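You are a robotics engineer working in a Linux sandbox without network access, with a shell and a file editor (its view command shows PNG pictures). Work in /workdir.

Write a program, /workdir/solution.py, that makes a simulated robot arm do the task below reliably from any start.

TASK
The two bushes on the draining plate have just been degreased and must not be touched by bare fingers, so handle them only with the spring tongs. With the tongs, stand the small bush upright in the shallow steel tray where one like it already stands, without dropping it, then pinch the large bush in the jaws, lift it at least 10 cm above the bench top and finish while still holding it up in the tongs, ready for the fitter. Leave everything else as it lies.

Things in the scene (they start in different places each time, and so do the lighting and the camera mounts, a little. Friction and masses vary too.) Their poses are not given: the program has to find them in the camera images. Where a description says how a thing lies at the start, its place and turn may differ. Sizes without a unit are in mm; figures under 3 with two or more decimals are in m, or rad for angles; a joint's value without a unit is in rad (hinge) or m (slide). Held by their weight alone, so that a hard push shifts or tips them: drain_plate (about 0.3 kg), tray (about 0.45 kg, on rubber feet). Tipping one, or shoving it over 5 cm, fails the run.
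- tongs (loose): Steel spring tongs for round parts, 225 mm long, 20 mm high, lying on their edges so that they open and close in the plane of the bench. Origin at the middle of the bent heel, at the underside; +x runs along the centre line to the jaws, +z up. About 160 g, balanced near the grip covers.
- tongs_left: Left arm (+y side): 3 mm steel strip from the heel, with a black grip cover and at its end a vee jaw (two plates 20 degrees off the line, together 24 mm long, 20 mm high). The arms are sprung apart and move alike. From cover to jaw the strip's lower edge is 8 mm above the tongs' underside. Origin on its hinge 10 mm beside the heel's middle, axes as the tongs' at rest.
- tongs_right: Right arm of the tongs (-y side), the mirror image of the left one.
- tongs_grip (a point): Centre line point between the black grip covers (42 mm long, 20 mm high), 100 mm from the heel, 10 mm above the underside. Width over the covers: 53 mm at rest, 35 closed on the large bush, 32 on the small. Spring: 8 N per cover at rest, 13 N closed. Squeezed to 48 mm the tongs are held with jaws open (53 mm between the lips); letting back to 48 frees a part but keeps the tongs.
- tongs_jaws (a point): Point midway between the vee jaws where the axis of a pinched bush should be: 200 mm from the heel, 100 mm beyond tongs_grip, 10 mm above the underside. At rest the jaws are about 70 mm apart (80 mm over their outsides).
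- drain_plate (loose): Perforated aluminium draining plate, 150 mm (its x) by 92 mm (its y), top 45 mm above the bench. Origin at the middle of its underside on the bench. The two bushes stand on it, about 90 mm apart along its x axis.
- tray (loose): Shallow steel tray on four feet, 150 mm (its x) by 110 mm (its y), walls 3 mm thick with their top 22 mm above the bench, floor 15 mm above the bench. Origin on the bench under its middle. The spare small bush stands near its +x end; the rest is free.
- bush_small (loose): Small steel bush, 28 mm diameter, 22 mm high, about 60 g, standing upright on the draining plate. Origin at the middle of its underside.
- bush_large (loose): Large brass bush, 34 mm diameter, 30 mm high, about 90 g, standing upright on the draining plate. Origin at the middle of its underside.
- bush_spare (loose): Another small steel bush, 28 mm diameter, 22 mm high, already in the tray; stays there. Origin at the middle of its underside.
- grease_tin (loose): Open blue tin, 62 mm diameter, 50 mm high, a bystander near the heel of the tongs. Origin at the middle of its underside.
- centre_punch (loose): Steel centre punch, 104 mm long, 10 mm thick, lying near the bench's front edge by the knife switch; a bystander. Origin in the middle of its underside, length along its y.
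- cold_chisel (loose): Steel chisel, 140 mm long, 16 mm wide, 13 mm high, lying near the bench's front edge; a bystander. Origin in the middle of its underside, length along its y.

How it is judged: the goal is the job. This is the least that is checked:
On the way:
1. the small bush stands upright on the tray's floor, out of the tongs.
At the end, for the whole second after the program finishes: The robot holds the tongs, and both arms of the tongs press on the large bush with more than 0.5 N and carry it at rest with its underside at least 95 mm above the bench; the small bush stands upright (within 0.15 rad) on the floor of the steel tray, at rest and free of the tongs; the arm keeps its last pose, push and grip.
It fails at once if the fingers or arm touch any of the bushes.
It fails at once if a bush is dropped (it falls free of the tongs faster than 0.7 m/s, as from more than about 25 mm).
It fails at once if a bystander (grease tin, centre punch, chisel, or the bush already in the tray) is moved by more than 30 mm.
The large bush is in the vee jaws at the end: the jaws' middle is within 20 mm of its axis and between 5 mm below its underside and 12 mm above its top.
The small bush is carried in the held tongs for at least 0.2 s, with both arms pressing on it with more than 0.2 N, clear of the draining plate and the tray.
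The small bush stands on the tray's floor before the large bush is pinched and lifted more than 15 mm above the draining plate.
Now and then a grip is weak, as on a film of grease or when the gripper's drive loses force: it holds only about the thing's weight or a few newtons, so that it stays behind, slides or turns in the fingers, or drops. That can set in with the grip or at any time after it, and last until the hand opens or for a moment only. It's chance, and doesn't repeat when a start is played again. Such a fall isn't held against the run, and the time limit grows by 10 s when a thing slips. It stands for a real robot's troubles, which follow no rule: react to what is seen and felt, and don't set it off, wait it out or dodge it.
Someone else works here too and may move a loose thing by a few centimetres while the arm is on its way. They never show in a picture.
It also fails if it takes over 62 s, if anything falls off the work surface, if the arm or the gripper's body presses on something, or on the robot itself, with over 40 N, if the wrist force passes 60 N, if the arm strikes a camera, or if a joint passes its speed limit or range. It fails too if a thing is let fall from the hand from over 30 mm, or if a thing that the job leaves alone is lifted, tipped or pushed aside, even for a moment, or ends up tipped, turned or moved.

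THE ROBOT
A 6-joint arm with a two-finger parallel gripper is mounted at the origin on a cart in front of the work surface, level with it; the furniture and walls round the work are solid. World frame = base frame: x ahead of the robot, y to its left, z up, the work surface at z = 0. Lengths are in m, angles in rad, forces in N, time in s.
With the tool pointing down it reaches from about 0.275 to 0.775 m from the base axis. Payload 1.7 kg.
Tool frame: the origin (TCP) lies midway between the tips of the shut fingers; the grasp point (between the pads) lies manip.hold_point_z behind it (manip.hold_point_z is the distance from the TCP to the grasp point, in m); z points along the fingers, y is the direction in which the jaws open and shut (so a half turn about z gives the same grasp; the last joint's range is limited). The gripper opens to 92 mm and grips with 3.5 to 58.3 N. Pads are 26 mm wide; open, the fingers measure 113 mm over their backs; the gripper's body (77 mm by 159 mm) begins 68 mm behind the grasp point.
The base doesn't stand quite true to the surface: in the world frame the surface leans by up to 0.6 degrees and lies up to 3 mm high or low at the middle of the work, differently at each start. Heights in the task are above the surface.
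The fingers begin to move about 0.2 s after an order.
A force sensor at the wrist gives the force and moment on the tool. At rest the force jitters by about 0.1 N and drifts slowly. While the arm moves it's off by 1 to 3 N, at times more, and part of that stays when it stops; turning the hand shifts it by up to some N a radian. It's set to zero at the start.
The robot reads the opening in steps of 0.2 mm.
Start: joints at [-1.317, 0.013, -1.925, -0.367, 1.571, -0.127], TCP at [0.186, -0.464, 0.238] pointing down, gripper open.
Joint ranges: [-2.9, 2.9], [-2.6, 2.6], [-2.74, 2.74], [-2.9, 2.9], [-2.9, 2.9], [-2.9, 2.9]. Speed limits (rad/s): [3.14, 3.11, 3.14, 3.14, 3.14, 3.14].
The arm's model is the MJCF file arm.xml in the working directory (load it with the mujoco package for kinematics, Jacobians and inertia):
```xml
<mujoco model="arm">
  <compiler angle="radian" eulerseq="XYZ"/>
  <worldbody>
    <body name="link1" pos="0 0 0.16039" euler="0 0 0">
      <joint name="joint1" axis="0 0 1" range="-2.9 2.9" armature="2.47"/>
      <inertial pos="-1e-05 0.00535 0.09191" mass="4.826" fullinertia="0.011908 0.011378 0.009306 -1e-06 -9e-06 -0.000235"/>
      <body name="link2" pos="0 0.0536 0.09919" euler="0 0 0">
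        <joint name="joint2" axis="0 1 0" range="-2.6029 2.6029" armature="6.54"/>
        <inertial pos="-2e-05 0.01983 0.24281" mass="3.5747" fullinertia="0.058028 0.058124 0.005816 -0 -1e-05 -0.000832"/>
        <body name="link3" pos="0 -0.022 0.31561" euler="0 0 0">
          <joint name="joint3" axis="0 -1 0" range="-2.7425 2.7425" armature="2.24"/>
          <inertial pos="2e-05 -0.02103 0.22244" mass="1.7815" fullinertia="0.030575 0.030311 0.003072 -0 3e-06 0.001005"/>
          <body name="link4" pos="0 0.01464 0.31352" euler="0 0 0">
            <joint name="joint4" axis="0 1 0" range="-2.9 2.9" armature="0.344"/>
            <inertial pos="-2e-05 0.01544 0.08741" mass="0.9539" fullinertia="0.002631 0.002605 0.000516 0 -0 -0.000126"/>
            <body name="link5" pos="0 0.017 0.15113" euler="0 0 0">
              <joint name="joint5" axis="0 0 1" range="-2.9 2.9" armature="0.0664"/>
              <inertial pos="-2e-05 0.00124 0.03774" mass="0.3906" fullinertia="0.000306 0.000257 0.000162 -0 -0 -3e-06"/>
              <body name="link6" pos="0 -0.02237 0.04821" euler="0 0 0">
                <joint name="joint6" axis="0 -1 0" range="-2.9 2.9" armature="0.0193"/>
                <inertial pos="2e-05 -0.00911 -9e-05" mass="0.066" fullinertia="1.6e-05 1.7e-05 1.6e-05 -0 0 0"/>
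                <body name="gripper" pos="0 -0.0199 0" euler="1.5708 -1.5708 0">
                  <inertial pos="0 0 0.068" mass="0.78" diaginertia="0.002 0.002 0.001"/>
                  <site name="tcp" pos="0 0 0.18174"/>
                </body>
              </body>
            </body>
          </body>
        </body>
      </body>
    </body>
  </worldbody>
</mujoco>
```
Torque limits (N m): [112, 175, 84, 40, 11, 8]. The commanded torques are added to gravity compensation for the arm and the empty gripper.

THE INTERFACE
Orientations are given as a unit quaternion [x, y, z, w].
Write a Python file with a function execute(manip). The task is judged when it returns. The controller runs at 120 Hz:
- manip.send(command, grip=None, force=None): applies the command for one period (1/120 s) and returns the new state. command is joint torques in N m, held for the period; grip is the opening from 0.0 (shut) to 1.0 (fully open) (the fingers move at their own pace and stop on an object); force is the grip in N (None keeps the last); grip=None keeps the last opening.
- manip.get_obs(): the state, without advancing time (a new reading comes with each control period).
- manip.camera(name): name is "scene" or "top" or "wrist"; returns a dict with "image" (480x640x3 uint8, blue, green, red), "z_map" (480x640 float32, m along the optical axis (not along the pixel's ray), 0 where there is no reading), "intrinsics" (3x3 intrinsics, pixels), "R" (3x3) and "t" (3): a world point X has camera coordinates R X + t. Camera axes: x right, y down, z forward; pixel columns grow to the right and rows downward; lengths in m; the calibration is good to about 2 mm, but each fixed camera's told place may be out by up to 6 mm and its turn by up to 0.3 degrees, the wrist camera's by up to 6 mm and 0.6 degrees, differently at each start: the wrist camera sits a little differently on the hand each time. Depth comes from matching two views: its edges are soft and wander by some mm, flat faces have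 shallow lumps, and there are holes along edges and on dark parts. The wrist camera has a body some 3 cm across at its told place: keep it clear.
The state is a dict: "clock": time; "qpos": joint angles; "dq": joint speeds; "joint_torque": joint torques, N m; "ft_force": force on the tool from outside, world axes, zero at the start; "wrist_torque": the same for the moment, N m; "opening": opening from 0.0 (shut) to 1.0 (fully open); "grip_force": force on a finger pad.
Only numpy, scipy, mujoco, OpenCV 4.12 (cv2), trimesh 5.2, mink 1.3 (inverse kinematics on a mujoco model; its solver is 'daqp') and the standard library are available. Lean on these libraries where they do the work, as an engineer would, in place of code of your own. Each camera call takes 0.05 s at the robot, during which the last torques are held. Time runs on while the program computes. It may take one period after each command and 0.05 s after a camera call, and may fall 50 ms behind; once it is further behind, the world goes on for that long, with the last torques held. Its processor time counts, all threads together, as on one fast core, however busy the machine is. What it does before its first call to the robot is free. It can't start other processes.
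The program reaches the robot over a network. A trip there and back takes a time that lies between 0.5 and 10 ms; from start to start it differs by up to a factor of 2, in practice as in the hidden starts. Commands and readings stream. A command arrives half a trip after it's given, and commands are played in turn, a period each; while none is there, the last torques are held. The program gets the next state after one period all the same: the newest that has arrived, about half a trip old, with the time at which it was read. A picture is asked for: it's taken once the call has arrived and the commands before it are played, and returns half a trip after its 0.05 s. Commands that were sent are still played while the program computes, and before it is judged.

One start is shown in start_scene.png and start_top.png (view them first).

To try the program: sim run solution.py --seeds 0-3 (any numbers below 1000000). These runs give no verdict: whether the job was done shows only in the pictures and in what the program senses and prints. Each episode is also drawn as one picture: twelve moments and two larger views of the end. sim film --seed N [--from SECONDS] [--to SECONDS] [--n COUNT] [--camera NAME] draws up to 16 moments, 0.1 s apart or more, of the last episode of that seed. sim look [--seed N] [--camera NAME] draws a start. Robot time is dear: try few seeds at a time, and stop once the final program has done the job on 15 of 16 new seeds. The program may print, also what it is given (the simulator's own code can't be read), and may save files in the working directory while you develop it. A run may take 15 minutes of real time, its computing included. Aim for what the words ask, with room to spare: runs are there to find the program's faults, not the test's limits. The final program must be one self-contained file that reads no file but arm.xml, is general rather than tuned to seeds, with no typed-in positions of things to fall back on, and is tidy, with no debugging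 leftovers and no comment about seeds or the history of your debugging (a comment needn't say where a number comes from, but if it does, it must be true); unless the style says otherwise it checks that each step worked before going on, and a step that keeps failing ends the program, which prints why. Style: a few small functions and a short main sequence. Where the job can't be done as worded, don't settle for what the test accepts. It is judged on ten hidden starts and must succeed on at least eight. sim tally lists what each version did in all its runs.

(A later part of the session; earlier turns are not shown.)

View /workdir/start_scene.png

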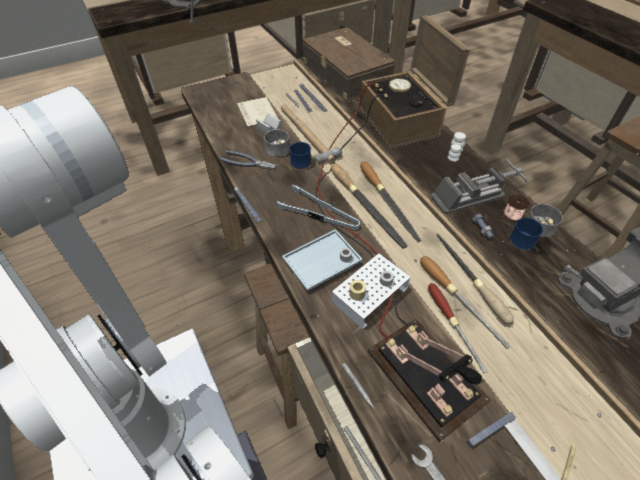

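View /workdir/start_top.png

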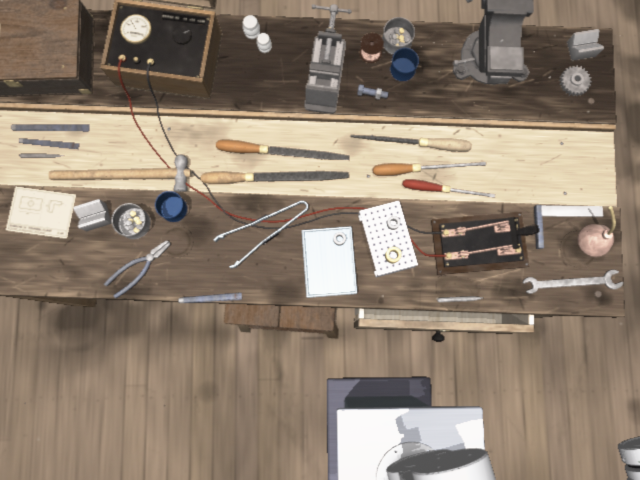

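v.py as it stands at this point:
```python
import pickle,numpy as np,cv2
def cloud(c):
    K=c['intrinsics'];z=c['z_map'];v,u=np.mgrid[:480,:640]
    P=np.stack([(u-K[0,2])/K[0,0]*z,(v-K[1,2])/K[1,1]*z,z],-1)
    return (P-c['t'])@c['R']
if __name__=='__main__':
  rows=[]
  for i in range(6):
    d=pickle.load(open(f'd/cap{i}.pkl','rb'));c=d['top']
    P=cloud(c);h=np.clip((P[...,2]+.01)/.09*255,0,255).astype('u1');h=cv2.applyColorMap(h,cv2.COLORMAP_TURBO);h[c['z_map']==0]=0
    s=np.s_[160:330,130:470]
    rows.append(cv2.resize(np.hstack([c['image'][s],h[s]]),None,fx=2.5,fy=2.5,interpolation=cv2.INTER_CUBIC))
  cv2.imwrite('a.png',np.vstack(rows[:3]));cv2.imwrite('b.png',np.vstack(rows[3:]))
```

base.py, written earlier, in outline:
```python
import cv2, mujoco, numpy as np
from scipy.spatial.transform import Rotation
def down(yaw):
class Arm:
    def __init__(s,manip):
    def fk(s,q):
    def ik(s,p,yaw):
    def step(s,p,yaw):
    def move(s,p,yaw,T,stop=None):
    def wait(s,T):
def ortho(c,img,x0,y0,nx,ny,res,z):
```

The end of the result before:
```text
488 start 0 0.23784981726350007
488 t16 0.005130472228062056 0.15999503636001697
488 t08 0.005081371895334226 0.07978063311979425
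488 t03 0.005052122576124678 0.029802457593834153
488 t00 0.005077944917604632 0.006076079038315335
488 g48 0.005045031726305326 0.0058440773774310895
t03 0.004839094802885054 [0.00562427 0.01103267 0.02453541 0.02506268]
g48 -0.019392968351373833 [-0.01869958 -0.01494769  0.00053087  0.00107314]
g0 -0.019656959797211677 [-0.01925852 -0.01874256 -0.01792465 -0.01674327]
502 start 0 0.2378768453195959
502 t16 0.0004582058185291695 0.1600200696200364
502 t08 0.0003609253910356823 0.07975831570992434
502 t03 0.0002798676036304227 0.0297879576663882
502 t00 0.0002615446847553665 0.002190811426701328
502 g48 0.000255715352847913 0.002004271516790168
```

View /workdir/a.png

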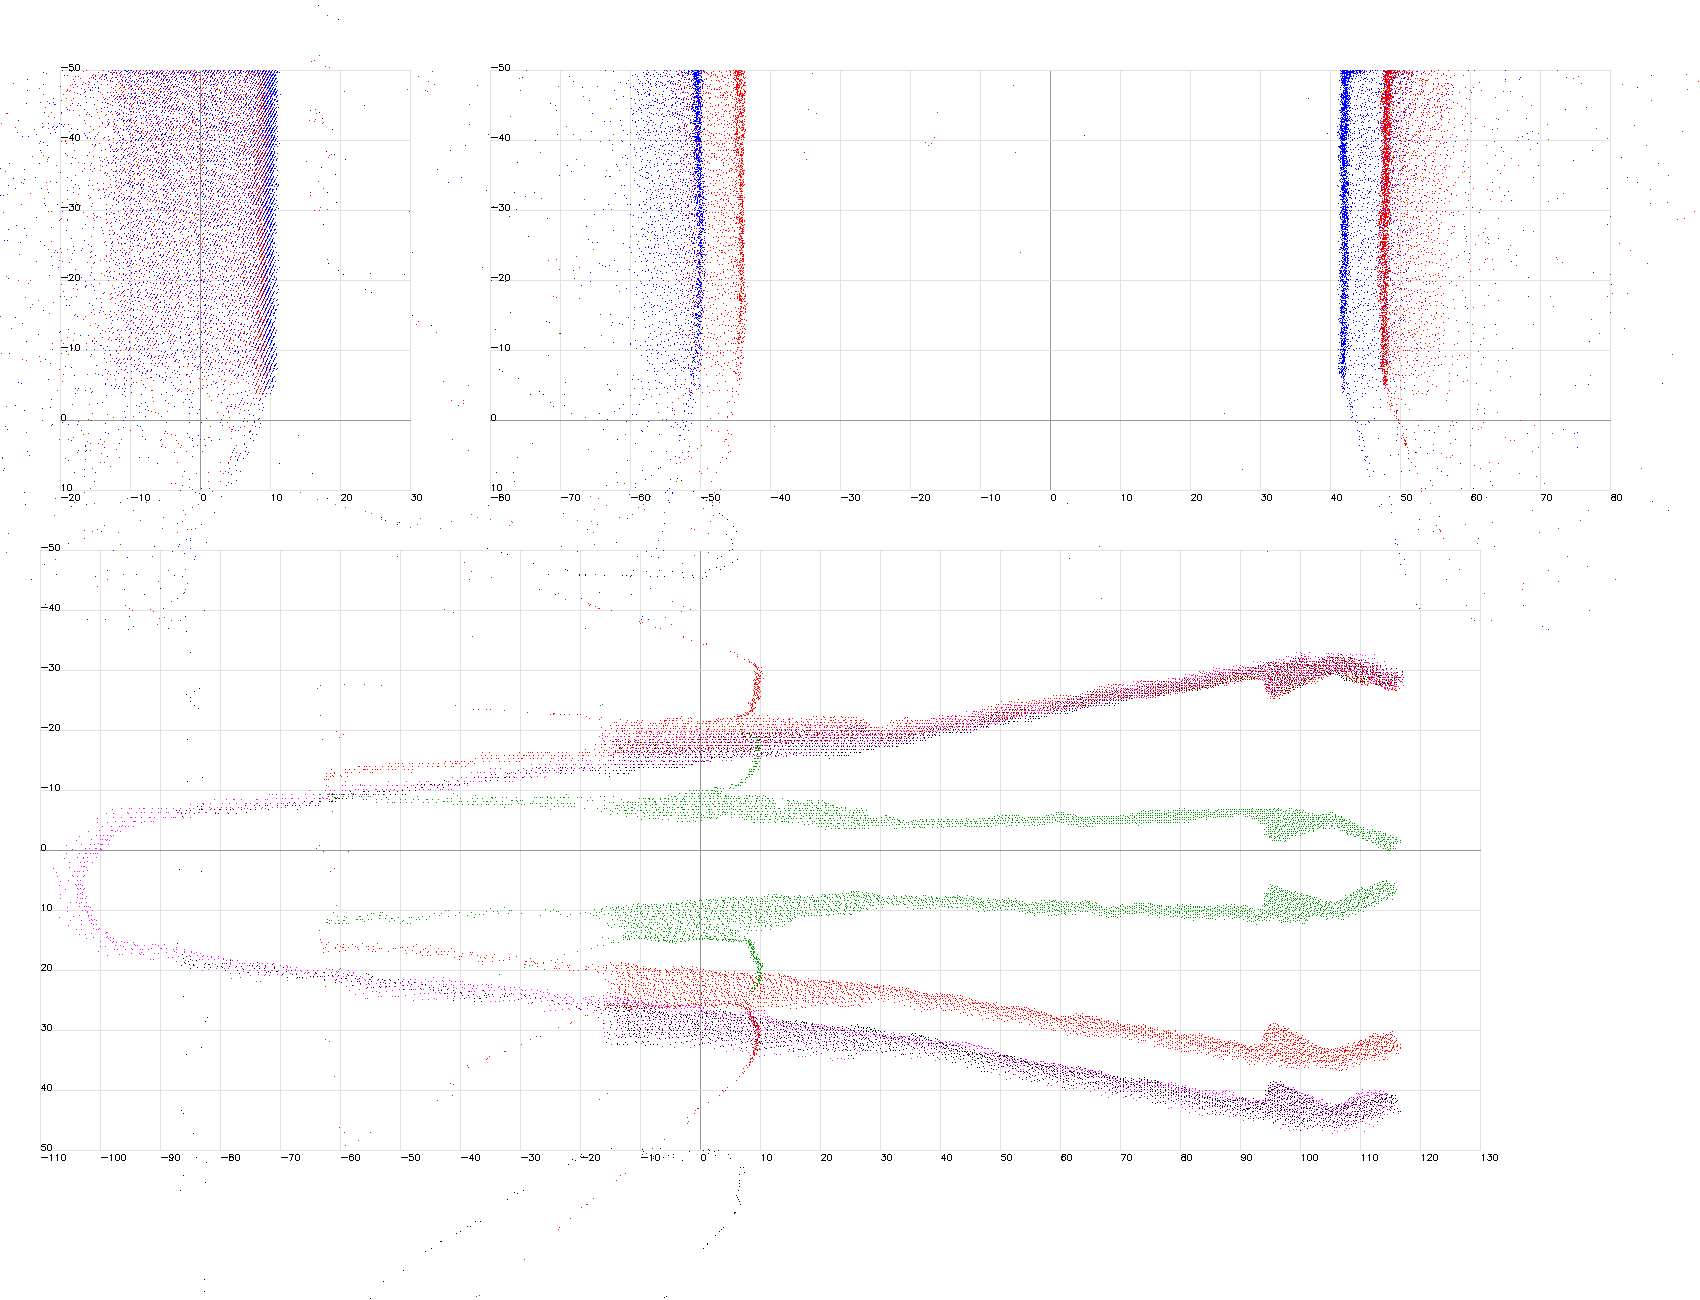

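```bash
cd /workdir; cat > t4.py <<'E'
import pickle,numpy as np,cv2,mujoco
from v import cloud
m=mujoco.MjModel.from_xml_path('arm.xml');d=mujoco.MjData(m)
def go(w,q):
    d.qpos[:]=q;mujoco.mj_forward(m,d);R=d.site_xmat[0].reshape(3,3);p=d.site_xpos[0]
    P=((cloud(w)-p)@R)[w['z_map']>0]*1e3
    o=[]
    for s in(1,-1):
        F=P[(abs(P[:,1]*s-50)<18)&(abs(P[:,0])<25)&(P[:,2]>-40)&(P[:,2]<12)]
        M=F[F[:,2]<-12]
        yi=np.median(M[abs(M[:,0])<4,1]); xf=np.median(M[abs((M[:,1]-yi)*s-5)<2,0])
        face=F[(abs(F[:,0]-xf)<1.2)&(abs((F[:,1]-yi)*s-4)<2.5)]
        inn=M[abs(M[:,1]-yi)<.7]
        o+=[yi,xf,np.percentile(inn[:,0],1),np.percentile(face[:,2],99)]
    print(np.round(o,1))
for i in range(6):
    c=pickle.load(open(f'd/cap{i}.pkl','rb'));go(c['wrist'],c['obs']['qpos'])
for f in('488','502'):
    S,L=pickle.load(open(f'd/e1_{f}.pkl','rb'));print(f)
    for n in('start','t16','t08','t03'):go(S[n],S[n]['obs']['qpos'])
E
python t4.py
```

```text
[ 42.   10.3 -12.5  -4.2 -50.1  10.1 -12.5  -5.1]
[ 46.1  12.9 -10.5  -5.8 -45.8  12.6  -9.5  -5.6]
[ 47.9   9.4 -14.1  -4.8 -44.    9.  -12.9  -5.2]
[ 46.9   7.8 -15.3  -2.9 -44.9   8.4 -13.   -2.9]
[ 45.9  14.   -8.9   0.  -45.6  13.5  -8.5   1.2]
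[ 47.4  16.3  -6.9  -2.  -44.3  17.   -5.1  -1.3]
488
[ 47.9   9.3 -13.4  -3.8 -44.1   9.2 -11.9  -4.9]
[ 47.8   9.2 -13.5  -3.6 -43.9   9.1 -13.4  -5.7]
[ 48.    9.2 -14.   -2.5 -44.1   9.1 -13.   -5.2]
[ 47.9   9.3 -14.3  -2.1 -43.9   9.1 -13.6  -2.5]
502
[ 41.9  10.4 -12.4  -4.8 -50.2   9.9 -12.5  -4.5]
[ 41.9  10.2 -12.5  -3.8 -50.1  10.  -12.6  -4.6]
[ 41.8  10.4 -12.7  -3.8 -50.1  10.  -12.5  -4.3]
[ 41.9  10.3 -13.   -3.1 -49.8  10.1 -12.4  -3.2]
```

```bash
cd /workdir; python - <<'E'
import pickle,numpy as np
from base import *
for f in('488','502'):
    S,L=pickle.load(open(f'd/e1_{f}.pkl','rb'))
    dq=L[:,33:39];fb=L[:,19:25]+KP*L[:,7:13]
    for j in range(6):
        m=abs(dq[:,j])>.02
        if m.sum()>20:print(f,j,np.linalg.lstsq(np.c_[np.sign(dq[m,j]),dq[m,j],np.ones(m.sum())],fb[m,j],rcond=None)[0].round(2))
    print(np.unique(np.diff(L[:,0]).round(4),return_counts=True))
    for n,c in S.items():print(n,round(c['obs']['opening']*92,1),round(c['obs']['grip_force'],1),end='; ')
E
```

```text
488 0 [ 5.28  2.72 -0.03]
488 1 [ 8.76  7.06 -0.47]
488 2 [3.08 1.13 0.37]
488 3 [ 1.36  0.38 -0.1 ]
488 5 [ 0.43  0.2  -0.  ]
(array([0.0083, 0.0084, 0.0666, 0.0667, 0.075 , 0.25  ]), array([1414,  710,    5,    6,    1,    1]))
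top 92.0 0.0; start 92.0 0.0; t16 92.0 0.0; t08 92.0 0.0; t03 92.0 0.0; t00 92.0 0.0; g48 48.2 9.4; up 48.2 9.2; plate11 48.2 9.2; plate085 48.2 9.2; tray085 48.2 9.2; g34 34.5 17.2; g0 25.9 29.9; g48b 48.2 9.2; 502 0 [ 5.3   2.75 -0.05]
502 1 [ 8.67  7.18 -0.39]
502 2 [3.07 1.15 0.4 ]
502 3 [ 1.35  0.4  -0.1 ]
502 5 [ 0.43  0.2  -0.  ]
(array([0.0083, 0.0084, 0.0666, 0.0667, 0.075 , 0.35  ]), array([1428,  715,    4,    7,    1,    1]))
top 92.0 0.0; start 92.0 0.0; t16 92.0 0.0; t08 92.0 0.0; t03 92.0 0.0; t00 92.0 0.0; g48 48.2 10.0; up 48.2 9.9; plate11 48.2 9.9; plate085 48.2 9.9; tray085 48.2 9.9; g34 34.5 17.1; g0 25.9 30.0; g48b 48.2 9.9;
```

```bash
cd /workdir; cat > solution.py <<'E'
"""Take the spring tongs, stand the small bush in the tray, then hold the large bush up.

The top camera gives rough places. The wrist camera then sees the jaws and the part in the same
picture, so its mounting error drops out. The hand always points down, with the jaws on the camera's
side. A pose is [x, y, z, heading]; lengths are in m, angles in rad, forces in N.
"""
from collections import namedtuple
from types import SimpleNamespace

import cv2
import mujoco
import numpy as np
from scipy.optimize import least_squares
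from scipy.spatial.distance import cdist
from scipy.spatial.transform import Rotation

cv2.setNumThreads(1)

# Joint servo
DT = 1 / 120
KP = np.array([2400, 4500, 2200, 420, 90, 30.0])
KD = np.array([130, 260, 115, 18, 3.6, 1.0])
KI = 6 * KP
INTEGRAL_LIMIT = np.array([8, 12, 6, 3, 1.5, 1.0])
DRY_FRICTION = np.array([4.2, 7.0, 2.4, 1.1, 0.0, 0.35])
VISCOUS_FRICTION = np.array([2.7, 7.0, 1.1, 0.4, 0.0, 0.2])
MAX_TWIST = 2.75  # of the hand, either way from pointing straight away from the base

# Finger openings and grip force
FULL_OPEN, AROUND_TONGS, JAWS_OPEN, PINCH = 0.092, 0.072, 0.047, 0.024
JAWS_EMPTY = 0.028  # below this there is nothing between the jaws
GRIP_FORCE = 40.0

# Things
Bush = namedtuple("Bush", "name radius height width")  # width: over the covers when pinched
SMALL, LARGE = Bush("small", 0.014, 0.022, 0.032), Bush("large", 0.017, 0.030, 0.035)
PLATE_SIZE, PLATE_TOP = (0.150, 0.092), 0.045
TRAY_SIZE, TRAY_FLOOR, TRAY_RIM = (0.150, 0.110), 0.015, 0.022
TONGS_HEIGHT, JAW_REACH = 0.020, 0.100
# Centre line of the left arm at rest, from the grip point: heel, strip, then the vee jaw.
ARM_LINE = 1e-3 * np.array([[-107.5, 0], [-106, 6], [-100, 11.5], [25, 25], [88, 36], [100, 37.5],
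                            [111, 35], [100, 37.5], [89, 32.5]])

# Clearances
TIP_GAP = 0.003  # fingertips above the tongs' underside
JAW_GAP = 0.007  # jaws above the bush's underside, which takes the tongs over the tray's rim
CARRY_GAP = 0.010  # carried bush above the plate
TRAVEL_HEIGHT = 0.115  # fingertips above the bench
SHOW_HEIGHT = 0.120  # large bush above the bench at the end
UP = np.array([0, 0, 1.0, 0])


class Trouble(Exception):
    """A step did not work."""


# ---------------------------------------------------------------- geometry

def wrap(angle):
    return (angle + np.pi) % (2 * np.pi) - np.pi


def turn(heading):
    c, s = np.cos(heading), np.sin(heading)
    return np.array([[c, -s, 0], [s, c, 0], [0, 0, 1]])


def compose(pose, offset):
    """The pose that lies at `offset` in the frame of `pose`."""
    return np.r_[pose[:3] + turn(pose[3]) @ offset[:3], pose[3] + offset[3]]


def relative(pose, other):
    """`other` in the frame of `pose`."""
    return np.r_[(other[:3] - pose[:3]) @ turn(pose[3]), wrap(other[3] - pose[3])]


def to_polar(pose):
    bearing = np.arctan2(pose[1], pose[0])
    return np.array([np.hypot(pose[0], pose[1]), bearing, pose[2], wrap(pose[3] - bearing)])


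def from_polar(polar):
    radius, bearing, z, twist = polar
    return np.array([radius * np.cos(bearing), radius * np.sin(bearing), z, bearing + twist])


def reachable(pose):
    radius, _, _, twist = to_polar(pose)
    return 0.29 < radius < 0.77 and abs(twist) < MAX_TWIST


def along(corners, spacing=0.004):
    """Points along a polyline."""
    return np.vstack([np.linspace(a, b, int(np.linalg.norm(b - a) / spacing) + 2)
                      for a, b in zip(corners[:-1], corners[1:])])


def arm_line(closure=0.0):
    """ARM_LINE with the jaw moved inwards by `closure`."""
    return ARM_LINE - np.outer(np.clip(ARM_LINE[:, 0] / 0.2 + 0.5, 0, None), [0, closure])


def both_sides(points):
    mirrored = points.copy()
    mirrored[:, 1] *= -1
    return np.vstack([points, mirrored])


# ---------------------------------------------------------------- robot

class Robot:
    """Pose servo, gripper and cameras."""

    def __init__(self, manip):
        self.model = mujoco.MjModel.from_xml_path("arm.xml")
        self.model.opt.gravity[:] = 0  # the robot compensates gravity itself
        self.data = mujoco.MjData(self.model)
        self.manip, self.obs = manip, manip.get_obs()
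        self.q, self.dq, self.integral = self.obs["qpos"].copy(), np.zeros(6), np.zeros(6)
        self.pose = self.measured_pose()
        self.width = FULL_OPEN
        self.jaws = None  # underside of the jaws' middle, relative to the hand, while tongs are held
        self.hold_range = None  # finger openings between which the present hold is sound
        self.bad_readings = 0
        self.camera_shift = np.zeros(3)

    @property
    def opening(self):
        return self.obs["opening"] * FULL_OPEN

    def tcp(self, q):
        self.data.qpos[:] = q
        mujoco.mj_kinematics(self.model, self.data)
        mujoco.mj_comPos(self.model, self.data)
        return self.data.site_xpos[0].copy(), self.data.site_xmat[0].reshape(3, 3).copy()

    def measured_pose(self):
        position, axes = self.tcp(self.obs["qpos"])
        return np.r_[position, np.arctan2(axes[1, 0], axes[0, 0])]

    def joints_for(self, pose):
        q, jacobian, goal = self.q.copy(), np.zeros((6, 6)), turn(pose[3]) * [1, -1, -1]
        for _ in range(2):
            position, axes = self.tcp(q)
            mujoco.mj_jacSite(self.model, self.data, jacobian[:3], jacobian[3:], 0)
            error = np.r_[pose[:3] - position, Rotation.from_matrix(goal @ axes.T).as_rotvec()]
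            q += np.linalg.solve(jacobian, error)
        return q

    def send(self, torque):
        self.obs = self.manip.send(torque, self.width / FULL_OPEN, GRIP_FORCE)

    def servo(self, pose):
        """One control period: inverse dynamics and friction fed forward, plus PID."""
        q = self.joints_for(pose)
        dq = (q - self.q) / DT
        self.data.qpos[:], self.data.qvel[:] = q, dq
        self.data.qacc[:] = np.clip((dq - self.dq) / DT, -15, 15)
        mujoco.mj_inverse(self.model, self.data)
        feed = self.data.qfrc_inverse + DRY_FRICTION * np.tanh(dq / 0.006) + VISCOUS_FRICTION * dq
        error = self.q - self.dq * DT - self.obs["qpos"]  # the reading is about a period old
        self.integral = np.clip(self.integral + KI * error * DT, -INTEGRAL_LIMIT, INTEGRAL_LIMIT)
        torque = feed + KP * error + KD * (self.dq - self.obs["dq"]) + self.integral
        self.q, self.dq, self.pose = q, dq, pose
        self.send(torque)

    def step(self, pose):
        """Servo for one period; brake and raise Trouble if the hold on the tongs has given way."""
        velocity = to_polar(pose) - to_polar(self.pose)
        self.servo(pose)
        if self.hold_range is None:
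            return
        sound = self.hold_range[0] < self.opening < self.hold_range[1] and self.obs["grip_force"] > 3
        self.bad_readings = 0 if sound else self.bad_readings + 1
        if self.bad_readings > 6:
            why = f"the hold gave way ({self.opening * 1e3:.0f} mm, {self.obs['grip_force']:.0f} N)"
            self.hold_range, self.bad_readings = None, 0
            self.width = max(self.width, JAWS_OPEN)
            for share in np.linspace(1, 0, 20):
                self.servo(from_polar(to_polar(self.pose) + share * velocity))
            raise Trouble(why)

    def wait(self, seconds):
        """Stand still; returns the mean upward force on the hand over the later half of the time."""
        forces = []
        for _ in range(round(seconds / DT)):
            self.step(self.pose)
            forces.append(self.obs["ft_force"][2])
        return np.mean(forces[len(forces) // 2:])

    def move(self, goal, speed=0.35, via=None, push=None):
        """Glide to `goal`, curving towards `via`. Stops, returning True, if pushed up by `push`."""
        if not reachable(goal):
            raise Trouble(f"{goal.round(2)} is out of reach")
        start, end = to_polar(self.pose), to_polar(goal)
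        middle = (start + end) / 2 if via is None else to_polar(via)
        travel = np.abs(middle - start) + np.abs(end - middle)
        length = np.linalg.norm(travel[:3] * [1, max(start[0], end[0]), 1])
        duration = max(0.25, 1.9 * length / speed, 2 * np.sqrt(length), travel[3] / 1.1)
        resting = self.wait(0.1) if push else 0
        force = resting
        for u in np.linspace(0, 1, round(duration / DT) + 1)[1:]:
            s = u ** 3 * (10 - 15 * u + 6 * u * u)
            self.step(from_polar((1 - s) ** 2 * start + 2 * s * (1 - s) * middle + s * s * end))
            force += 0.4 * (self.obs["ft_force"][2] - force)
            if push and force - resting > push:
                self.wait(0.05)
                return True
        return False

    def rise_to(self, z):
        if z > self.pose[2] + 0.001:
            self.move(self.pose + (z - self.pose[2]) * UP)

    def hand_for(self, jaws):
        """The hand pose that puts the jaws at the pose `jaws`."""
        return compose(jaws, relative(self.jaws, np.zeros(4)))

    def set_width(self, width, seconds):
        """Bring the fingers to `width` gradually and let them settle."""
        self.hold_range = None
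        for self.width in np.linspace(self.width, width, round(seconds / DT)):
            self.step(self.pose)
        self.wait(0.4)

    def rest(self):
        """Leave a torque on that is safe to hold: well within the joints' static friction."""
        self.send(0.5 * self.integral)

    def look(self, camera="wrist"):
        """A picture with the world point of each pixel (NaN where there is no reading)."""
        self.wait(0.1)
        self.rest()
        shot, hand = self.manip.camera(camera), self.measured_pose()
        K, R, t = shot["intrinsics"], shot["R"], shot["t"]
        if camera == "wrist":
            t = t - R @ turn(hand[3]) @ self.camera_shift
        depth = np.where(shot["z_map"] > 0, shot["z_map"], np.nan)
        v, u = np.ogrid[:depth.shape[0], :depth.shape[1]]
        rays = np.dstack([depth * ((u - K[0, 2]) / K[0, 0]), depth * ((v - K[1, 2]) / K[1, 1]), depth])
        points = ((rays - t).reshape(-1, 3) @ R).reshape(rays.shape).astype(np.float32)
        return SimpleNamespace(image=shot["image"], points=points, z=points[..., 2].copy(),
                               projection=K @ np.c_[R, t], hand=hand)


# ---------------------------------------------------------------- vision

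def camera_shift(view):
    """Correction to the wrist camera's place, from where it sees the wide open fingers."""
    points = (view.points[np.isfinite(view.z)] - view.hand[:3]) @ turn(view.hand[3])
    points = points[(abs(points[:, 0]) < 0.025) & (abs(points[:, 2] - 0.014) < 0.026)]
    corners = []
    for side in (1, -1):
        x, y, z = (points[abs(side * points[:, 1] - 0.05) < 0.018] * [1, side, 1]).T
        pad = np.median(y[(z > 0.012) & (abs(x) < 0.004)])
        beside_pad = abs(y - pad - 0.0045) < 0.0025
        front = np.median(x[(z > 0.012) & beside_pad])
        corners.append([front, side * pad, np.percentile(z[beside_pad & (abs(x - front) < 0.0012)], 1)])
    return np.clip([0.0115, 0, 0.0038] - np.mean(corners, axis=0), -0.008, 0.008)


def level(view, centre, radius, z, tolerance=0.008):
    """Height of the flat surface seen round `centre` at about height `z`, or None."""
    points = view.points[::3, ::3]
    heights = points[np.hypot(points[..., 0] - centre[0], points[..., 1] - centre[1]) < radius][:, 2]
    for band in (tolerance, tolerance / 2):
        heights = heights[abs(heights - z) < band]
        if len(heights) < 40:
            return None
        z = float(np.median(heights))
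    return z


def section(view, centre, reach, cell, z, low, high, accept=True):
    """Plan at height `z`: 1 where a surface lies between low and high, -1 where not, 0 if unseen."""
    seen = np.where((view.z > low) & (view.z < high) & accept, 1, -1) * (view.z < high + 0.012)
    corner = [centre[0] - reach, centre[1] - reach, z, 1]
    homography = np.c_[view.projection[:, :2] * cell, view.projection @ corner]
    size = 2 * round(reach / cell) + 1
    return cv2.warpPerspective(seen.astype(np.float32), homography, (size, size),
                               flags=cv2.INTER_LINEAR | cv2.WARP_INVERSE_MAP)


def match(plan, centre, cell, shape, extent, headings=(0.0,)):
    """Best (score, x, y, heading) of a shape in a plan. shape(x, y) gives (inside, outside) masks."""
    n = round(extent / cell)
    y, x = np.mgrid[-n:n + 1, -n:n + 1] * cell
    best = (-np.inf,)
    for heading in headings:
        c, s = np.cos(heading), np.sin(heading)
        inside, outside = shape(c * x + s * y, c * y - s * x)
        kernel = (inside / inside.sum() - outside / outside.sum()).astype(np.float32) / 2
        scores = cv2.matchTemplate(plan, kernel, cv2.TM_CCORR)
        _, score, _, peak = cv2.minMaxLoc(scores)
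        best = max(best, (score, *(centre[:2] + (np.array(peak) - len(scores) // 2) * cell), heading))
    return best


def find_rectangle(view, size, centre, reach, cell, z, low, high, accept=True):
    """Pose of the plate or the tray, or None."""
    def shape(x, y):
        beyond = np.maximum(abs(x) - size[0] / 2, abs(y) - size[1] / 2)
        return beyond < 0, (beyond > 0) & (beyond < 0.012)

    plan = section(view, centre, reach + 0.11, cell, z, low, high, accept)
    score, x, y, heading = match(plan, centre, cell, shape, 0.11, np.radians(range(0, 180, 4)))
    return np.array([x, y, z, heading]) if score > 0.35 else None


def find_bush(view, bush, base, reach, other_than=None):
    """Middle of the underside of an upright bush within `reach` of `base`, at its height, or None."""
    def shape(x, y):
        r = np.hypot(x, y) / bush.radius
        return (r > 0.65) & (r < 1), (r < 0.45) | ((r > 1) & (r < 1.3))

    cell, extent, top = 0.0005, 0.023, base[2] + bush.height
    accept = True
    if other_than is not None:
        accept = np.linalg.norm(view.points[..., :2] - other_than[:2], axis=2) > bush.radius + 0.002
    plan = section(view, base, reach + extent, cell, top, top - 0.003, top + 0.003, accept)
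    score, x, y, _ = match(plan, base, cell, shape, extent)
    return np.array([x, y, base[2]]) if score > 0.45 else None


def ridge_points(view):
    """Points on the upper edges of thin upright things, leaving out the robot's own hand."""
    valid = np.isfinite(view.z)
    wide = np.ones((35, 35), np.uint8)
    ground = cv2.dilate(cv2.erode(np.where(valid, view.z, np.float32(9)), wide), wide)
    crest = cv2.dilate(np.where(valid, view.z, np.float32(-9)), np.ones((7, 7), np.uint8))
    points = view.points[(view.z > ground + 0.009) & (view.z > crest - 0.002)]
    x, _, z = ((points - view.hand[:3]) @ turn(view.hand[3])).T
    return points[(z < -0.008) | ((x > 0.018) & (z < 0.06))]


def search_tongs(points, centre, reach, headings):
    """Rough (score, x, y, heading) of the open tongs among scattered points."""
    def shape(x, y):
        off = abs(abs(y) - np.interp(x, *ARM_LINE[:7].T))
        length = (x > ARM_LINE[0, 0]) & (x < ARM_LINE[6, 0])
        return length & (off < 0.003), length & (off > 0.005) & (off < 0.012)

    cell, n = 0.003, round((reach + 0.12) / 0.003)
    edges = (np.arange(-n, n + 2) - 0.5) * cell
    counts = np.histogram2d(points[:, 1] - centre[1], points[:, 0] - centre[0], [edges, edges])[0]
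    return match(np.float32(counts > 0) * 2, centre, cell, shape, 0.12, headings)


def fit_tongs(points, guess, closure=0.0):
    """Fit the tongs' upper edges. Returns the underside pose at grip and jaws, and the tilt, or None."""
    def axes(p):
        return Rotation.from_euler("ZYX", p[3:6]).as_matrix()

    def misfit(p, points):
        local = (points - p[:3]) @ axes(p)
        line = arm_line(p[6])
        edge = np.diff(line, axis=0)
        offset = np.c_[local[:, 0], abs(local[:, 1])][:, None] - line[:-1]
        share = np.clip((offset * edge).sum(2) / (edge * edge).sum(1), 0, 1)
        sideways = np.linalg.norm(offset - share[..., None] * edge, axis=2).min(1)
        return np.r_[sideways, local[:, 2] - TONGS_HEIGHT]

    p = np.r_[guess, 0, 0, closure]
    for sideways, upwards, scale in ((0.010, 0.030, 0.003), (0.004, 0.004, 0.0015)):
        errors = abs(misfit(p, points).reshape(2, -1))
        near = points[(errors[0] < sideways) & (errors[1] < upwards)]
        if len(near) < 60:
            return None
        p = least_squares(misfit, p, args=(near[::len(near) // 500 + 1],), loss="cauchy", f_scale=scale,
                          x_scale=[1, 1, 1, 10, 10, 30, 1], ftol=1e-4, max_nfev=15).x
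    front = both_sides(along(arm_line(p[6])[3:7]))
    front = p[:3] + np.c_[front, np.full(len(front), TONGS_HEIGHT)] @ axes(p).T
    if np.mean(cdist(front, near).min(1) < 0.004) < 0.7:
        return None
    return SimpleNamespace(grip=p[:4], jaws=np.r_[p[:3] + JAW_REACH * axes(p)[:, 0], p[3]],
                           tilt=max(abs(p[4]), abs(p[5]) / 2))


def find_tongs(view, near, reach):
    """The tongs lying within `reach` of the pose `near`, or None."""
    points = ridge_points(view)
    points = points[np.hypot(*(points[:, :2] - near[:2]).T) < reach + 0.12]
    _, x, y, heading = search_tongs(points, near, reach, near[3] + np.radians(range(-60, 61, 3)))
    covers = points[(np.hypot(points[:, 0] - x, points[:, 1] - y) < 0.035), 2]
    return fit_tongs(points, [x, y, np.median(covers) - TONGS_HEIGHT, heading]) if len(covers) else None


def survey(robot):
    """Calibrate the wrist camera and get rough places for tongs, plate and tray from above."""
    robot.camera_shift = camera_shift(robot.look())
    view = robot.look("top")
    grey = view.image.min(2)
    in_reach = (abs(view.z) < 0.06) & (np.hypot(view.points[..., 0], view.points[..., 1]) < 0.8)
    white = np.percentile(grey[in_reach], 99)
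    thin = cv2.morphologyEx(grey, cv2.MORPH_TOPHAT, np.ones((5, 5), np.uint8)) > 0.25 * white
    ahead = np.array([0.25, 0.0])
    score, x, y, heading = search_tongs(view.points[thin & in_reach], ahead, 0.6, np.radians(range(0, 360, 4)))
    bench = level(view, (x, y), 0.12, 0.0, 0.02)
    if score < 0.25 or bench is None:
        raise Trouble("the tongs are not in sight")
    bright = grey > 0.65 * white
    z = bench + PLATE_TOP
    plate = find_rectangle(view, PLATE_SIZE, ahead, 0.55, 0.005, z, z - 0.014, z + 0.04, bright)
    if plate is None:
        raise Trouble("the draining plate is not in sight")
    z = bench + TRAY_FLOOR
    tray = find_rectangle(view, TRAY_SIZE, plate, 0.35, 0.005, z, z - 0.011, z + 0.016, bright)
    if tray is None:
        raise Trouble("the tray is not in sight")
    return SimpleNamespace(tongs=np.array([x, y, bench, heading]), plate=plate, tray=tray, bench=bench,
                           home=None, last_seen={SMALL: plate, LARGE: plate}, carried=False)


# ---------------------------------------------------------------- planning

def ring(bush, base):
    angles = np.linspace(0, 2 * np.pi, 24)
    return base + np.c_[bush.radius * np.cos(angles), bush.radius * np.sin(angles), np.full(24, bush.height)]


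def rim(pose, size, z):
    corners = along(np.array([[1, 1], [-1, 1], [-1, -1], [1, -1], [1, 1]]) * size / 2, 0.006)
    return np.r_[pose[:2], z] + np.c_[corners, np.zeros(len(corners))] @ turn(pose[3]).T


def choose_jaws(robot, scene, spots, preferred, bushes):
    """Jaw pose, at one of `spots`, that leaves the open tongs and the fingers the most room."""
    obstacles = np.vstack([rim(scene.plate, PLATE_SIZE, scene.bench + PLATE_TOP),
                           rim(scene.tray, TRAY_SIZE, scene.bench + TRAY_RIM), *bushes])
    line = along(arm_line(0.004), 0.006)
    strip = (line[:, 0] > 0.025) & (line[:, 0] < 0.085)
    finger = along(np.array([[-0.013, 0.036, TIP_GAP], [0.013, 0.036, TIP_GAP]]))
    outline = both_sides(np.vstack([np.c_[line, 0.008 * strip], finger])) - [JAW_REACH, 0, 0]
    best = (-np.inf,)
    for spot in spots:
        for swing in np.radians(range(-90, 91, 10)):
            jaws = np.r_[spot + JAW_GAP * UP[:3], preferred + swing]
            placed = jaws[:3] + outline @ turn(jaws[3]).T
            above = np.clip(placed[:, 2:] - obstacles[:, 2], 0, None)
            room = np.hypot(cdist(placed[:, :2], obstacles[:, :2]), 4 * above).min()
            if room > 0.005 and reachable(robot.hand_for(jaws)):
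                best = max(best, (min(room, 0.02) - 0.008 * abs(swing), *jaws))
    if len(best) == 1:
        raise Trouble("there is no room for the tongs")
    return np.array(best[1:])


def towards_plate(scene):
    return np.arctan2(*(scene.plate - scene.tray)[1::-1])


# ---------------------------------------------------------------- handling the tongs

def check_tongs(robot, view):
    """Measure where the open jaws are in the hand; raises Trouble if the tongs have slipped."""
    guess = compose(compose(view.hand, robot.jaws), np.array([-JAW_REACH, 0, 0, 0]))
    tongs = fit_tongs(ridge_points(view), guess, 0.005)
    if tongs is None:
        raise Trouble("the tongs are not where they belong in the hand")
    grip = relative(view.hand, tongs.grip)
    if tongs.tilt > 0.05 or abs(grip[0]) > 0.012 or abs(grip[2] + TIP_GAP) > 0.005:
        raise Trouble("the tongs sit askew in the fingers")
    robot.jaws = relative(view.hand, tongs.jaws)


def open_jaws(robot, seconds):
    robot.set_width(JAWS_OPEN, seconds)
    robot.hold_range = (JAWS_OPEN - 0.003, JAWS_OPEN + 0.003)
    robot.wait(0.08)


def take_tongs(robot, scene):
    """Find the tongs, from high up and again from close by, and lift them by the covers."""
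    robot.width = AROUND_TONGS
    robot.rise_to(scene.bench + TRAVEL_HEIGHT)
    robot.move(np.r_[scene.tongs[:2], scene.bench + 0.15, scene.tongs[3]], speed=0.9)
    for _ in range(5):
        view = robot.look()
        tongs = find_tongs(view, scene.tongs, 0.07)
        if tongs is None:
            robot.rise_to(scene.bench + 0.17)
            continue
        scene.tongs = tongs.grip
        grasp = compose(tongs.grip, np.array([0, 0, TIP_GAP, 0]))
        offset = relative(view.hand, grasp)
        if np.hypot(*offset[:2]) < 0.005 and abs(offset[3]) < 0.05 and offset[2] > -0.05:
            break
        robot.move(grasp + 0.04 * UP)
    else:
        raise Trouble("the tongs cannot be found")
    if scene.home is None:
        scene.home, scene.bench = grasp, level(view, grasp, 0.08, tongs.grip[2]) or tongs.grip[2]
        grasp[2] = scene.bench + TIP_GAP
    if robot.move(grasp, speed=0.08, push=6):
        robot.move(robot.pose + 0.002 * UP)
    robot.jaws = relative(robot.pose, tongs.jaws)
    open_jaws(robot, 0.4)
    robot.move(robot.pose + 0.02 * UP)
    check_tongs(robot, robot.look())


def let_go(robot, scene):
    """After trouble: lay the tongs, if still held, back where they were found and open the hand."""
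    if robot.jaws is None:
        return
    robot.set_width(JAWS_OPEN, 0.1)
    if robot.obs["grip_force"] > 0.5 and robot.pose[2] > scene.home[2] + 0.002:
        if np.linalg.norm(robot.pose[:2] - scene.home[:2]) > 0.02:
            robot.rise_to(scene.bench + TRAVEL_HEIGHT)
            robot.move(scene.home + 0.04 * UP, via=np.r_[scene.home[:2], robot.pose[2], scene.home[3]])
        robot.move(np.r_[robot.pose[:2], scene.home[2], robot.pose[3]], speed=0.08, push=8)
    scene.tongs, robot.jaws = robot.pose.copy(), None
    robot.set_width(AROUND_TONGS, 0.2)


# ---------------------------------------------------------------- handling the bushes

def view_from_above(robot, scene, place):
    """Look at `place` from travel height with the open tongs, checking the hold on them."""
    robot.rise_to(scene.bench + TRAVEL_HEIGHT)
    jaws = np.r_[place[:2], scene.bench + TRAVEL_HEIGHT + 0.02, towards_plate(scene)]
    robot.move(robot.hand_for(compose(jaws, np.array([0.03, 0, 0, 0]))), speed=0.5)
    view = robot.look()
    check_tongs(robot, view)
    return view


def standing_bush(view, scene, bush, near, reach):
    """The bush standing on the plate or, if it has fallen off, on the bench; or None."""
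    for height in (PLATE_TOP, 0):
        z = level(view, near, reach + 0.03, scene.bench + height)
        base = None if z is None else find_bush(view, bush, np.r_[near[:2], z], reach)
        if base is not None:
            return base
    return None


def bushes_in_tray(view, scene):
    """Update the tray's pose and return the small bushes standing on its floor."""
    z = level(view, scene.tray, 0.05, scene.bench + TRAY_FLOOR, 0.007)
    tray = z and find_rectangle(view, TRAY_SIZE, scene.tray, 0.06, 0.002, z, z - 0.004, z + 0.025)
    if tray is None:
        raise Trouble("the tray cannot be found")
    scene.tray = tray
    first = find_bush(view, SMALL, tray, 0.07)
    second = None if first is None else find_bush(view, SMALL, tray, 0.07, other_than=first)
    return [base for base in (first, second) if base is not None]


def held_bush(robot, view, bush):
    """The pinched bush's underside, if it sits in the jaws as it was taken; else None."""
    expected = compose(view.hand, robot.jaws)[:3] - JAW_GAP * UP[:3]
    return find_bush(view, bush, expected, 0.008)


def straddle(robot, scene, bush):
    """Bring the open jaws down round the bush, following it if it is moved. Returns its base."""
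    other = LARGE if bush is SMALL else SMALL
    view = view_from_above(robot, scene, scene.last_seen[bush])
    base, others = scene.last_seen[bush], []
    for _ in range(5):
        base = standing_bush(view, scene, bush, base, 0.10)
        if base is None:
            raise Trouble(f"the {bush.name} bush is not to be seen standing upright")
        scene.last_seen[bush] = base
        neighbour = standing_bush(view, scene, other, base, 0.12)
        if neighbour is not None:
            scene.last_seen[other], others = neighbour, [ring(other, neighbour)]
        offset = relative(compose(view.hand, robot.jaws), np.r_[base, 0])
        if np.hypot(*offset[:2]) < 0.005 and offset[2] > -0.05:
            goal = robot.hand_for(np.r_[base + JAW_GAP * UP[:3], robot.pose[3] + robot.jaws[3]])
            if robot.move(goal, speed=0.10, push=6):
                raise Trouble("the tongs met something on the way down")
            view = robot.look()
            if find_bush(view, bush, base, 0.003) is not None:
                return base
            robot.move(robot.pose + 0.05 * UP)
        else:
            jaws = choose_jaws(robot, scene, [base], towards_plate(scene), others)
            jaws[2] = base[2] + LARGE.height + 0.010
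            goal = robot.hand_for(jaws)
            robot.move(goal, via=np.r_[goal[:2], max(goal[2], robot.pose[2]), goal[3]])
        view = robot.look()
        check_tongs(robot, view)
    raise Trouble(f"the jaws do not settle over the {bush.name} bush")


def set_down(robot, goal):
    """Lower the pinched bush until it is felt to stand, about at the hand pose `goal`, and free it."""
    if not robot.move(goal + 0.003 * UP, speed=0.12, push=8):
        robot.move(goal - 0.002 * UP, speed=0.012, push=1.5)
    open_jaws(robot, 0.5)


def pick_up(robot, scene, bush, lift):
    """Pinch the bush, lift it and see that it came along. Returns the hand pose it was taken at."""
    straddle(robot, scene, bush)
    taken_at = robot.pose
    robot.set_width(PINCH, 0.7)
    if abs(robot.opening - bush.width) > 0.003:
        raise Trouble(f"the tongs did not close on the {bush.name} bush ({robot.opening * 1e3:.0f} mm)")
    robot.hold_range = (JAWS_EMPTY, robot.opening + 0.002)
    robot.move(taken_at + lift * UP)
    confirm_held(robot, bush, taken_at)
    return taken_at


def confirm_held(robot, bush, taken_at):
    if held_bush(robot, robot.look(), bush) is None:
        set_down(robot, taken_at)
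        raise Trouble(f"the {bush.name} bush slipped")


def stow_small_bush(robot, scene):
    if scene.carried and len(bushes_in_tray(view_from_above(robot, scene, scene.tray), scene)) == 2:
        return
    pick_up(robot, scene, SMALL, CARRY_GAP)
    robot.rise_to(scene.bench + PLATE_TOP + JAW_GAP + TIP_GAP + CARRY_GAP - 0.004)
    scene.carried = True
    heading = towards_plate(scene)
    jaws = compose(robot.pose, robot.jaws)
    backed_off = compose(robot.pose, np.array([-0.09, 0, 0, 0]))
    robot.move(robot.hand_for(np.r_[scene.tray[:2], jaws[2], heading]), via=backed_off)

    view = robot.look()
    spares = [ring(SMALL, base) for base in bushes_in_tray(view, scene)]
    if not spares:
        robot.move(robot.hand_for(compose(np.r_[scene.tray[:2], jaws[2], heading], np.array([0.02, 0, 0, 0]))))
        spares = [ring(SMALL, base) for base in bushes_in_tray(robot.look(), scene)]
    spots = [compose(scene.tray, np.array([x, 0, 0, 0]))[:3] for x in np.linspace(-0.024, 0.024, 9)]
    jaws = choose_jaws(robot, scene, spots, heading, spares)
    goal = robot.hand_for(jaws)
    robot.move(np.r_[goal[:2], goal[2] + SMALL.height + 0.006, goal[3]])
    set_down(robot, goal)

    robot.move(robot.pose + 0.035 * UP, speed=0.15)
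    if find_bush(robot.look(), SMALL, jaws[:3] - JAW_GAP * UP[:3], 0.015) is None:
        raise Trouble("the small bush does not stand in the tray")


def present_large_bush(robot, scene):
    taken_at = pick_up(robot, scene, LARGE, CARRY_GAP)
    robot.move(taken_at + (scene.bench + SHOW_HEIGHT - scene.last_seen[LARGE][2]) * UP, speed=0.2)
    confirm_held(robot, LARGE, taken_at)
    robot.wait(0.1)


def with_tongs(robot, scene, job, tries=4):
    """Do a job with the tongs; after trouble, lay them down and start it afresh with a new grip."""
    for tries_left in reversed(range(tries)):
        try:
            if robot.jaws is None:
                take_tongs(robot, scene)
            return job(robot, scene)
        except Trouble as trouble:
            print(f"{robot.obs['clock']:.1f} s, {job.__name__}: {trouble}")
            let_go(robot, scene)
    raise Trouble(f"{job.__name__} failed {tries} times")


def execute(manip):
    robot = Robot(manip)
    try:
        scene = survey(robot)
        with_tongs(robot, scene, stow_small_bush)
        with_tongs(robot, scene, present_large_bush)
        print("Done: the small bush stands in the tray and the large one is held up.")
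    except Trouble as trouble:
        print("Stopped:", trouble)
    robot.rest()
E
cat > t5.py <<'E'
import pickle,time,numpy as np,solution as S
np.set_printoptions(precision=4,suppress=True)
class M:
    def __init__(s,o,c):s.o,s.c=o,c
    def get_obs(s):return s.o
    def send(s,*a):return s.o
    def camera(s,n):return s.c[n]
def spy(n):
    f=getattr(S,n)
    def g(*a,**k):
        t=time.time();r=f(*a,**k);print('   ',n,np.round(r,3) if n=='match' else r,'%.3fs'%(time.time()-t));return r
    setattr(S,n,g)
for n in('match','fit_tongs'):spy(n)
for i in range(6):
    c=pickle.load(open(f'd/cap{i}.pkl','rb'));r=S.Robot(M(c['obs'],c));sc=S.survey(r);print(r.camera_shift,sc.bench)
for f in('488','502'):
    D,L=pickle.load(open(f'd/e1_{f}.pkl','rb'))
    r=S.Robot(M(D['top']['obs'],{'top':D['top'],'wrist':D['start']}));sc=S.survey(r);sh=r.camera_shift
    def V(n):
        r=S.Robot(M(D[n]['obs'],{'wrist':D[n]}));r.camera_shift=sh;return r,r.look()
    for n in('t16','t08','t03'):
        r,v=V(n);t=S.find_tongs(v,sc.tongs,.07);sc.bench=S.level(v,t.grip,.08,t.grip[2]);print(n,sc.bench)
    for n in('g48','up','plate11','plate085','tray085'):
        r,v=V(n);r.jaws=np.array([.1,0,-.003,0]);S.check_tongs(r,v);print(n,r.jaws)
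        if 'plate' in n:
            for b in(S.SMALL,S.LARGE):print(b.name,S.standing_bush(v,sc,b,sc.plate,.1))
        if 'tray' in n:print(S.bushes_in_tray(v,sc),sc.tray)
E
python t5.py
```

```text
    match [0.732 0.505 0.42  4.887] 0.281s
    match [0.782 0.52  0.035 3.002] 0.069s
    match [0.962 0.53  0.215 0.   ] 0.025s
[ 0.0013 -0.004  -0.0007] 0.006916121579706669
    match [0.742 0.502 0.432 5.445] 0.205s
    match [0.843 0.485 0.005 0.07 ] 0.087s
    match [0.923 0.475 0.225 0.   ] 0.032s
[-0.0012  0.0002 -0.0018] 0.00046674173790961504
    match [0.68  0.49  0.417 4.747] 0.226s
    match [0.82  0.475 0.04  2.932] 0.088s
    match [0.936 0.53  0.19  0.   ] 0.030s
[ 0.0024  0.002  -0.0012] 0.009621972218155861
    match [0.578 0.505 0.426 4.608] 0.220s
    match [0.74  0.48  0.02  3.002] 0.071s
    match [0.86  0.525 0.195 0.   ] 0.023s
[0.0034 0.001  0.0016] 0.007736696396023035
    match [0.53  0.532 0.42  4.677] 0.241s
    match [0.841 0.515 0.025 0.209] 0.088s
    match [0.911 0.53  0.215 0.   ] 0.032s
[-0.0022  0.0001  0.0045] -0.0012938417494297028
    match [0.75  0.511 0.456 5.236] 0.224s
    match [0.767 0.47  0.02  0.209] 0.071s
    match [0.817 0.46  0.215 3.002] 0.025s
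[-0.0051  0.0015  0.0024] 0.004378120414912701
    match [0.714 0.49  0.417 4.747] 0.228s
    match [0.808 0.475 0.035 2.932] 0.073s
    match [0.929 0.53  0.185 0.   ] 0.025s
    match [0.639 0.484 0.423 4.747] 0.040s
    fit_tongs namespace(grip=array([0.4845, 0.42  , 0.0023, 4.7613]), jaws=array([0.4894, 0.3201, 0.0036, 4.7613]), tilt=np.float64(0.013500723612890186)) 0.060s
t16 0.00455793272703886
    match [0.759 0.484 0.42  4.747] 0.044s
    fit_tongs namespace(grip=array([0.4842, 0.4194, 0.0032, 4.7587]), jaws=array([0.4888, 0.3195, 0.0043, 4.7587]), tilt=np.float64(0.01161061770546148)) 0.050s
t08 0.004467356950044632
    match [0.633 0.484 0.417 4.747] 0.043s
    fit_tongs namespace(grip=array([0.4839, 0.4179, 0.0029, 4.7599]), jaws=array([0.4886, 0.3181, 0.0045, 4.7599]), tilt=np.float64(0.015401400608716408)) 0.049s
t03 0.004466642159968615
    fit_tongs namespace(grip=array([ 0.4886,  0.4182,  0.0047, -1.5186]), jaws=array([ 0.4938,  0.3184,  0.0038, -1.5186]), tilt=np.float64(0.00839212256033898)) 0.053s
g48 [ 0.1077  0.0001 -0.002  -0.0008]
    fit_tongs namespace(grip=array([ 0.4885,  0.4184,  0.1087, -1.5185]), jaws=array([ 0.4937,  0.3185,  0.1081, -1.5185]), tilt=np.float64(0.005736684624310972)) 0.060s
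up [ 0.1075  0.     -0.0019 -0.0007]
    fit_tongs namespace(grip=array([ 0.481 ,  0.1285,  0.1087, -1.5691]), jaws=array([ 0.4812,  0.0285,  0.1081, -1.5691]), tilt=np.float64(0.0058135389374931)) 0.056s
plate11 [ 0.1077  0.0002 -0.0019  0.0011]
    match [0.663 0.509 0.013 0.   ] 0.003s
small [0.509  0.0125 0.0474]
    match [0.635 0.448 0.057 0.   ] 0.002s
large [0.448  0.057  0.0474]
    fit_tongs namespace(grip=array([ 0.481 ,  0.1289,  0.0836, -1.5694]), jaws=array([ 0.4811,  0.0289,  0.0829, -1.5694]), tilt=np.float64(0.006875806789109745)) 0.073s
plate085 [ 0.1073  0.0002 -0.0019  0.0007]
    match [0.621 0.508 0.013 0.   ] 0.003s
small [0.5085 0.0125 0.0474]
    match [0.667 0.448 0.057 0.   ] 0.003s
large [0.448  0.057  0.0474]
    fit_tongs namespace(grip=array([ 0.4808,  0.309 ,  0.0837, -1.5704]), jaws=array([ 0.4809,  0.209 ,  0.083 , -1.5704]), tilt=np.float64(0.006758969941688905)) 0.070s
tray085 [ 0.1077  0.0002 -0.0019  0.0014]
    match [0.547 0.53  0.193 0.07 ] 0.085s
    match [0.701 0.574 0.18  0.   ] 0.003s
    match [0.122 0.511 0.202 0.   ] 0.003s
[array([0.574 , 0.1805, 0.0191])] [0.53   0.193  0.0191 0.0698]
    match [0.703 0.505 0.42  4.887] 0.273s
    match [0.811 0.52  0.035 3.072] 0.103s
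    match [0.966 0.53  0.215 0.   ] 0.033s
    match [0.651 0.508 0.417 4.887] 0.048s
    fit_tongs namespace(grip=array([ 0.5075,  0.4153, -0.003 ,  4.9004]), jaws=array([ 0.5262,  0.3171, -0.001 ,  4.9004]), tilt=np.float64(0.019775898035316854)) 0.063s
t16 -0.0006247661076486111
    match [0.738 0.508 0.414 4.887] 0.046s
    fit_tongs namespace(grip=array([ 0.5074,  0.415 , -0.0019,  4.9007]), jaws=array([ 0.5261,  0.3168, -0.0004,  4.9007]), tilt=np.float64(0.015858095789164355)) 0.055s
t08 -0.0006763225537724793
    match [0.785 0.508 0.414 4.887] 0.055s
    fit_tongs namespace(grip=array([ 0.5073,  0.414 , -0.0016,  4.9018]), jaws=array([ 0.5262,  0.3158, -0.0005,  4.9018]), tilt=np.float64(0.011301228935283536)) 0.059s
t03 -0.0007683396688662469
    fit_tongs namespace(grip=array([ 0.5049,  0.4137, -0.0008, -1.3879]), jaws=array([ 0.5231,  0.3153, -0.0008, -1.3879]), tilt=np.float64(0.0010638431762801186)) 0.056s
Traceback (most recent call last):
  File "/workdir/t5.py", line 24, in <module>
    r,v=V(n);r.jaws=np.array([.1,0,-.003,0]);S.check_tongs(r,v);print(n,r.jaws)
                                             ~~~~~~~~~~~~~^^^^^
  File "/workdir/solution.py", line 463, in check_tongs
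    raise Trouble("the tongs sit askew in the fingers")
solution.Trouble: the tongs sit askew in the fingers
```

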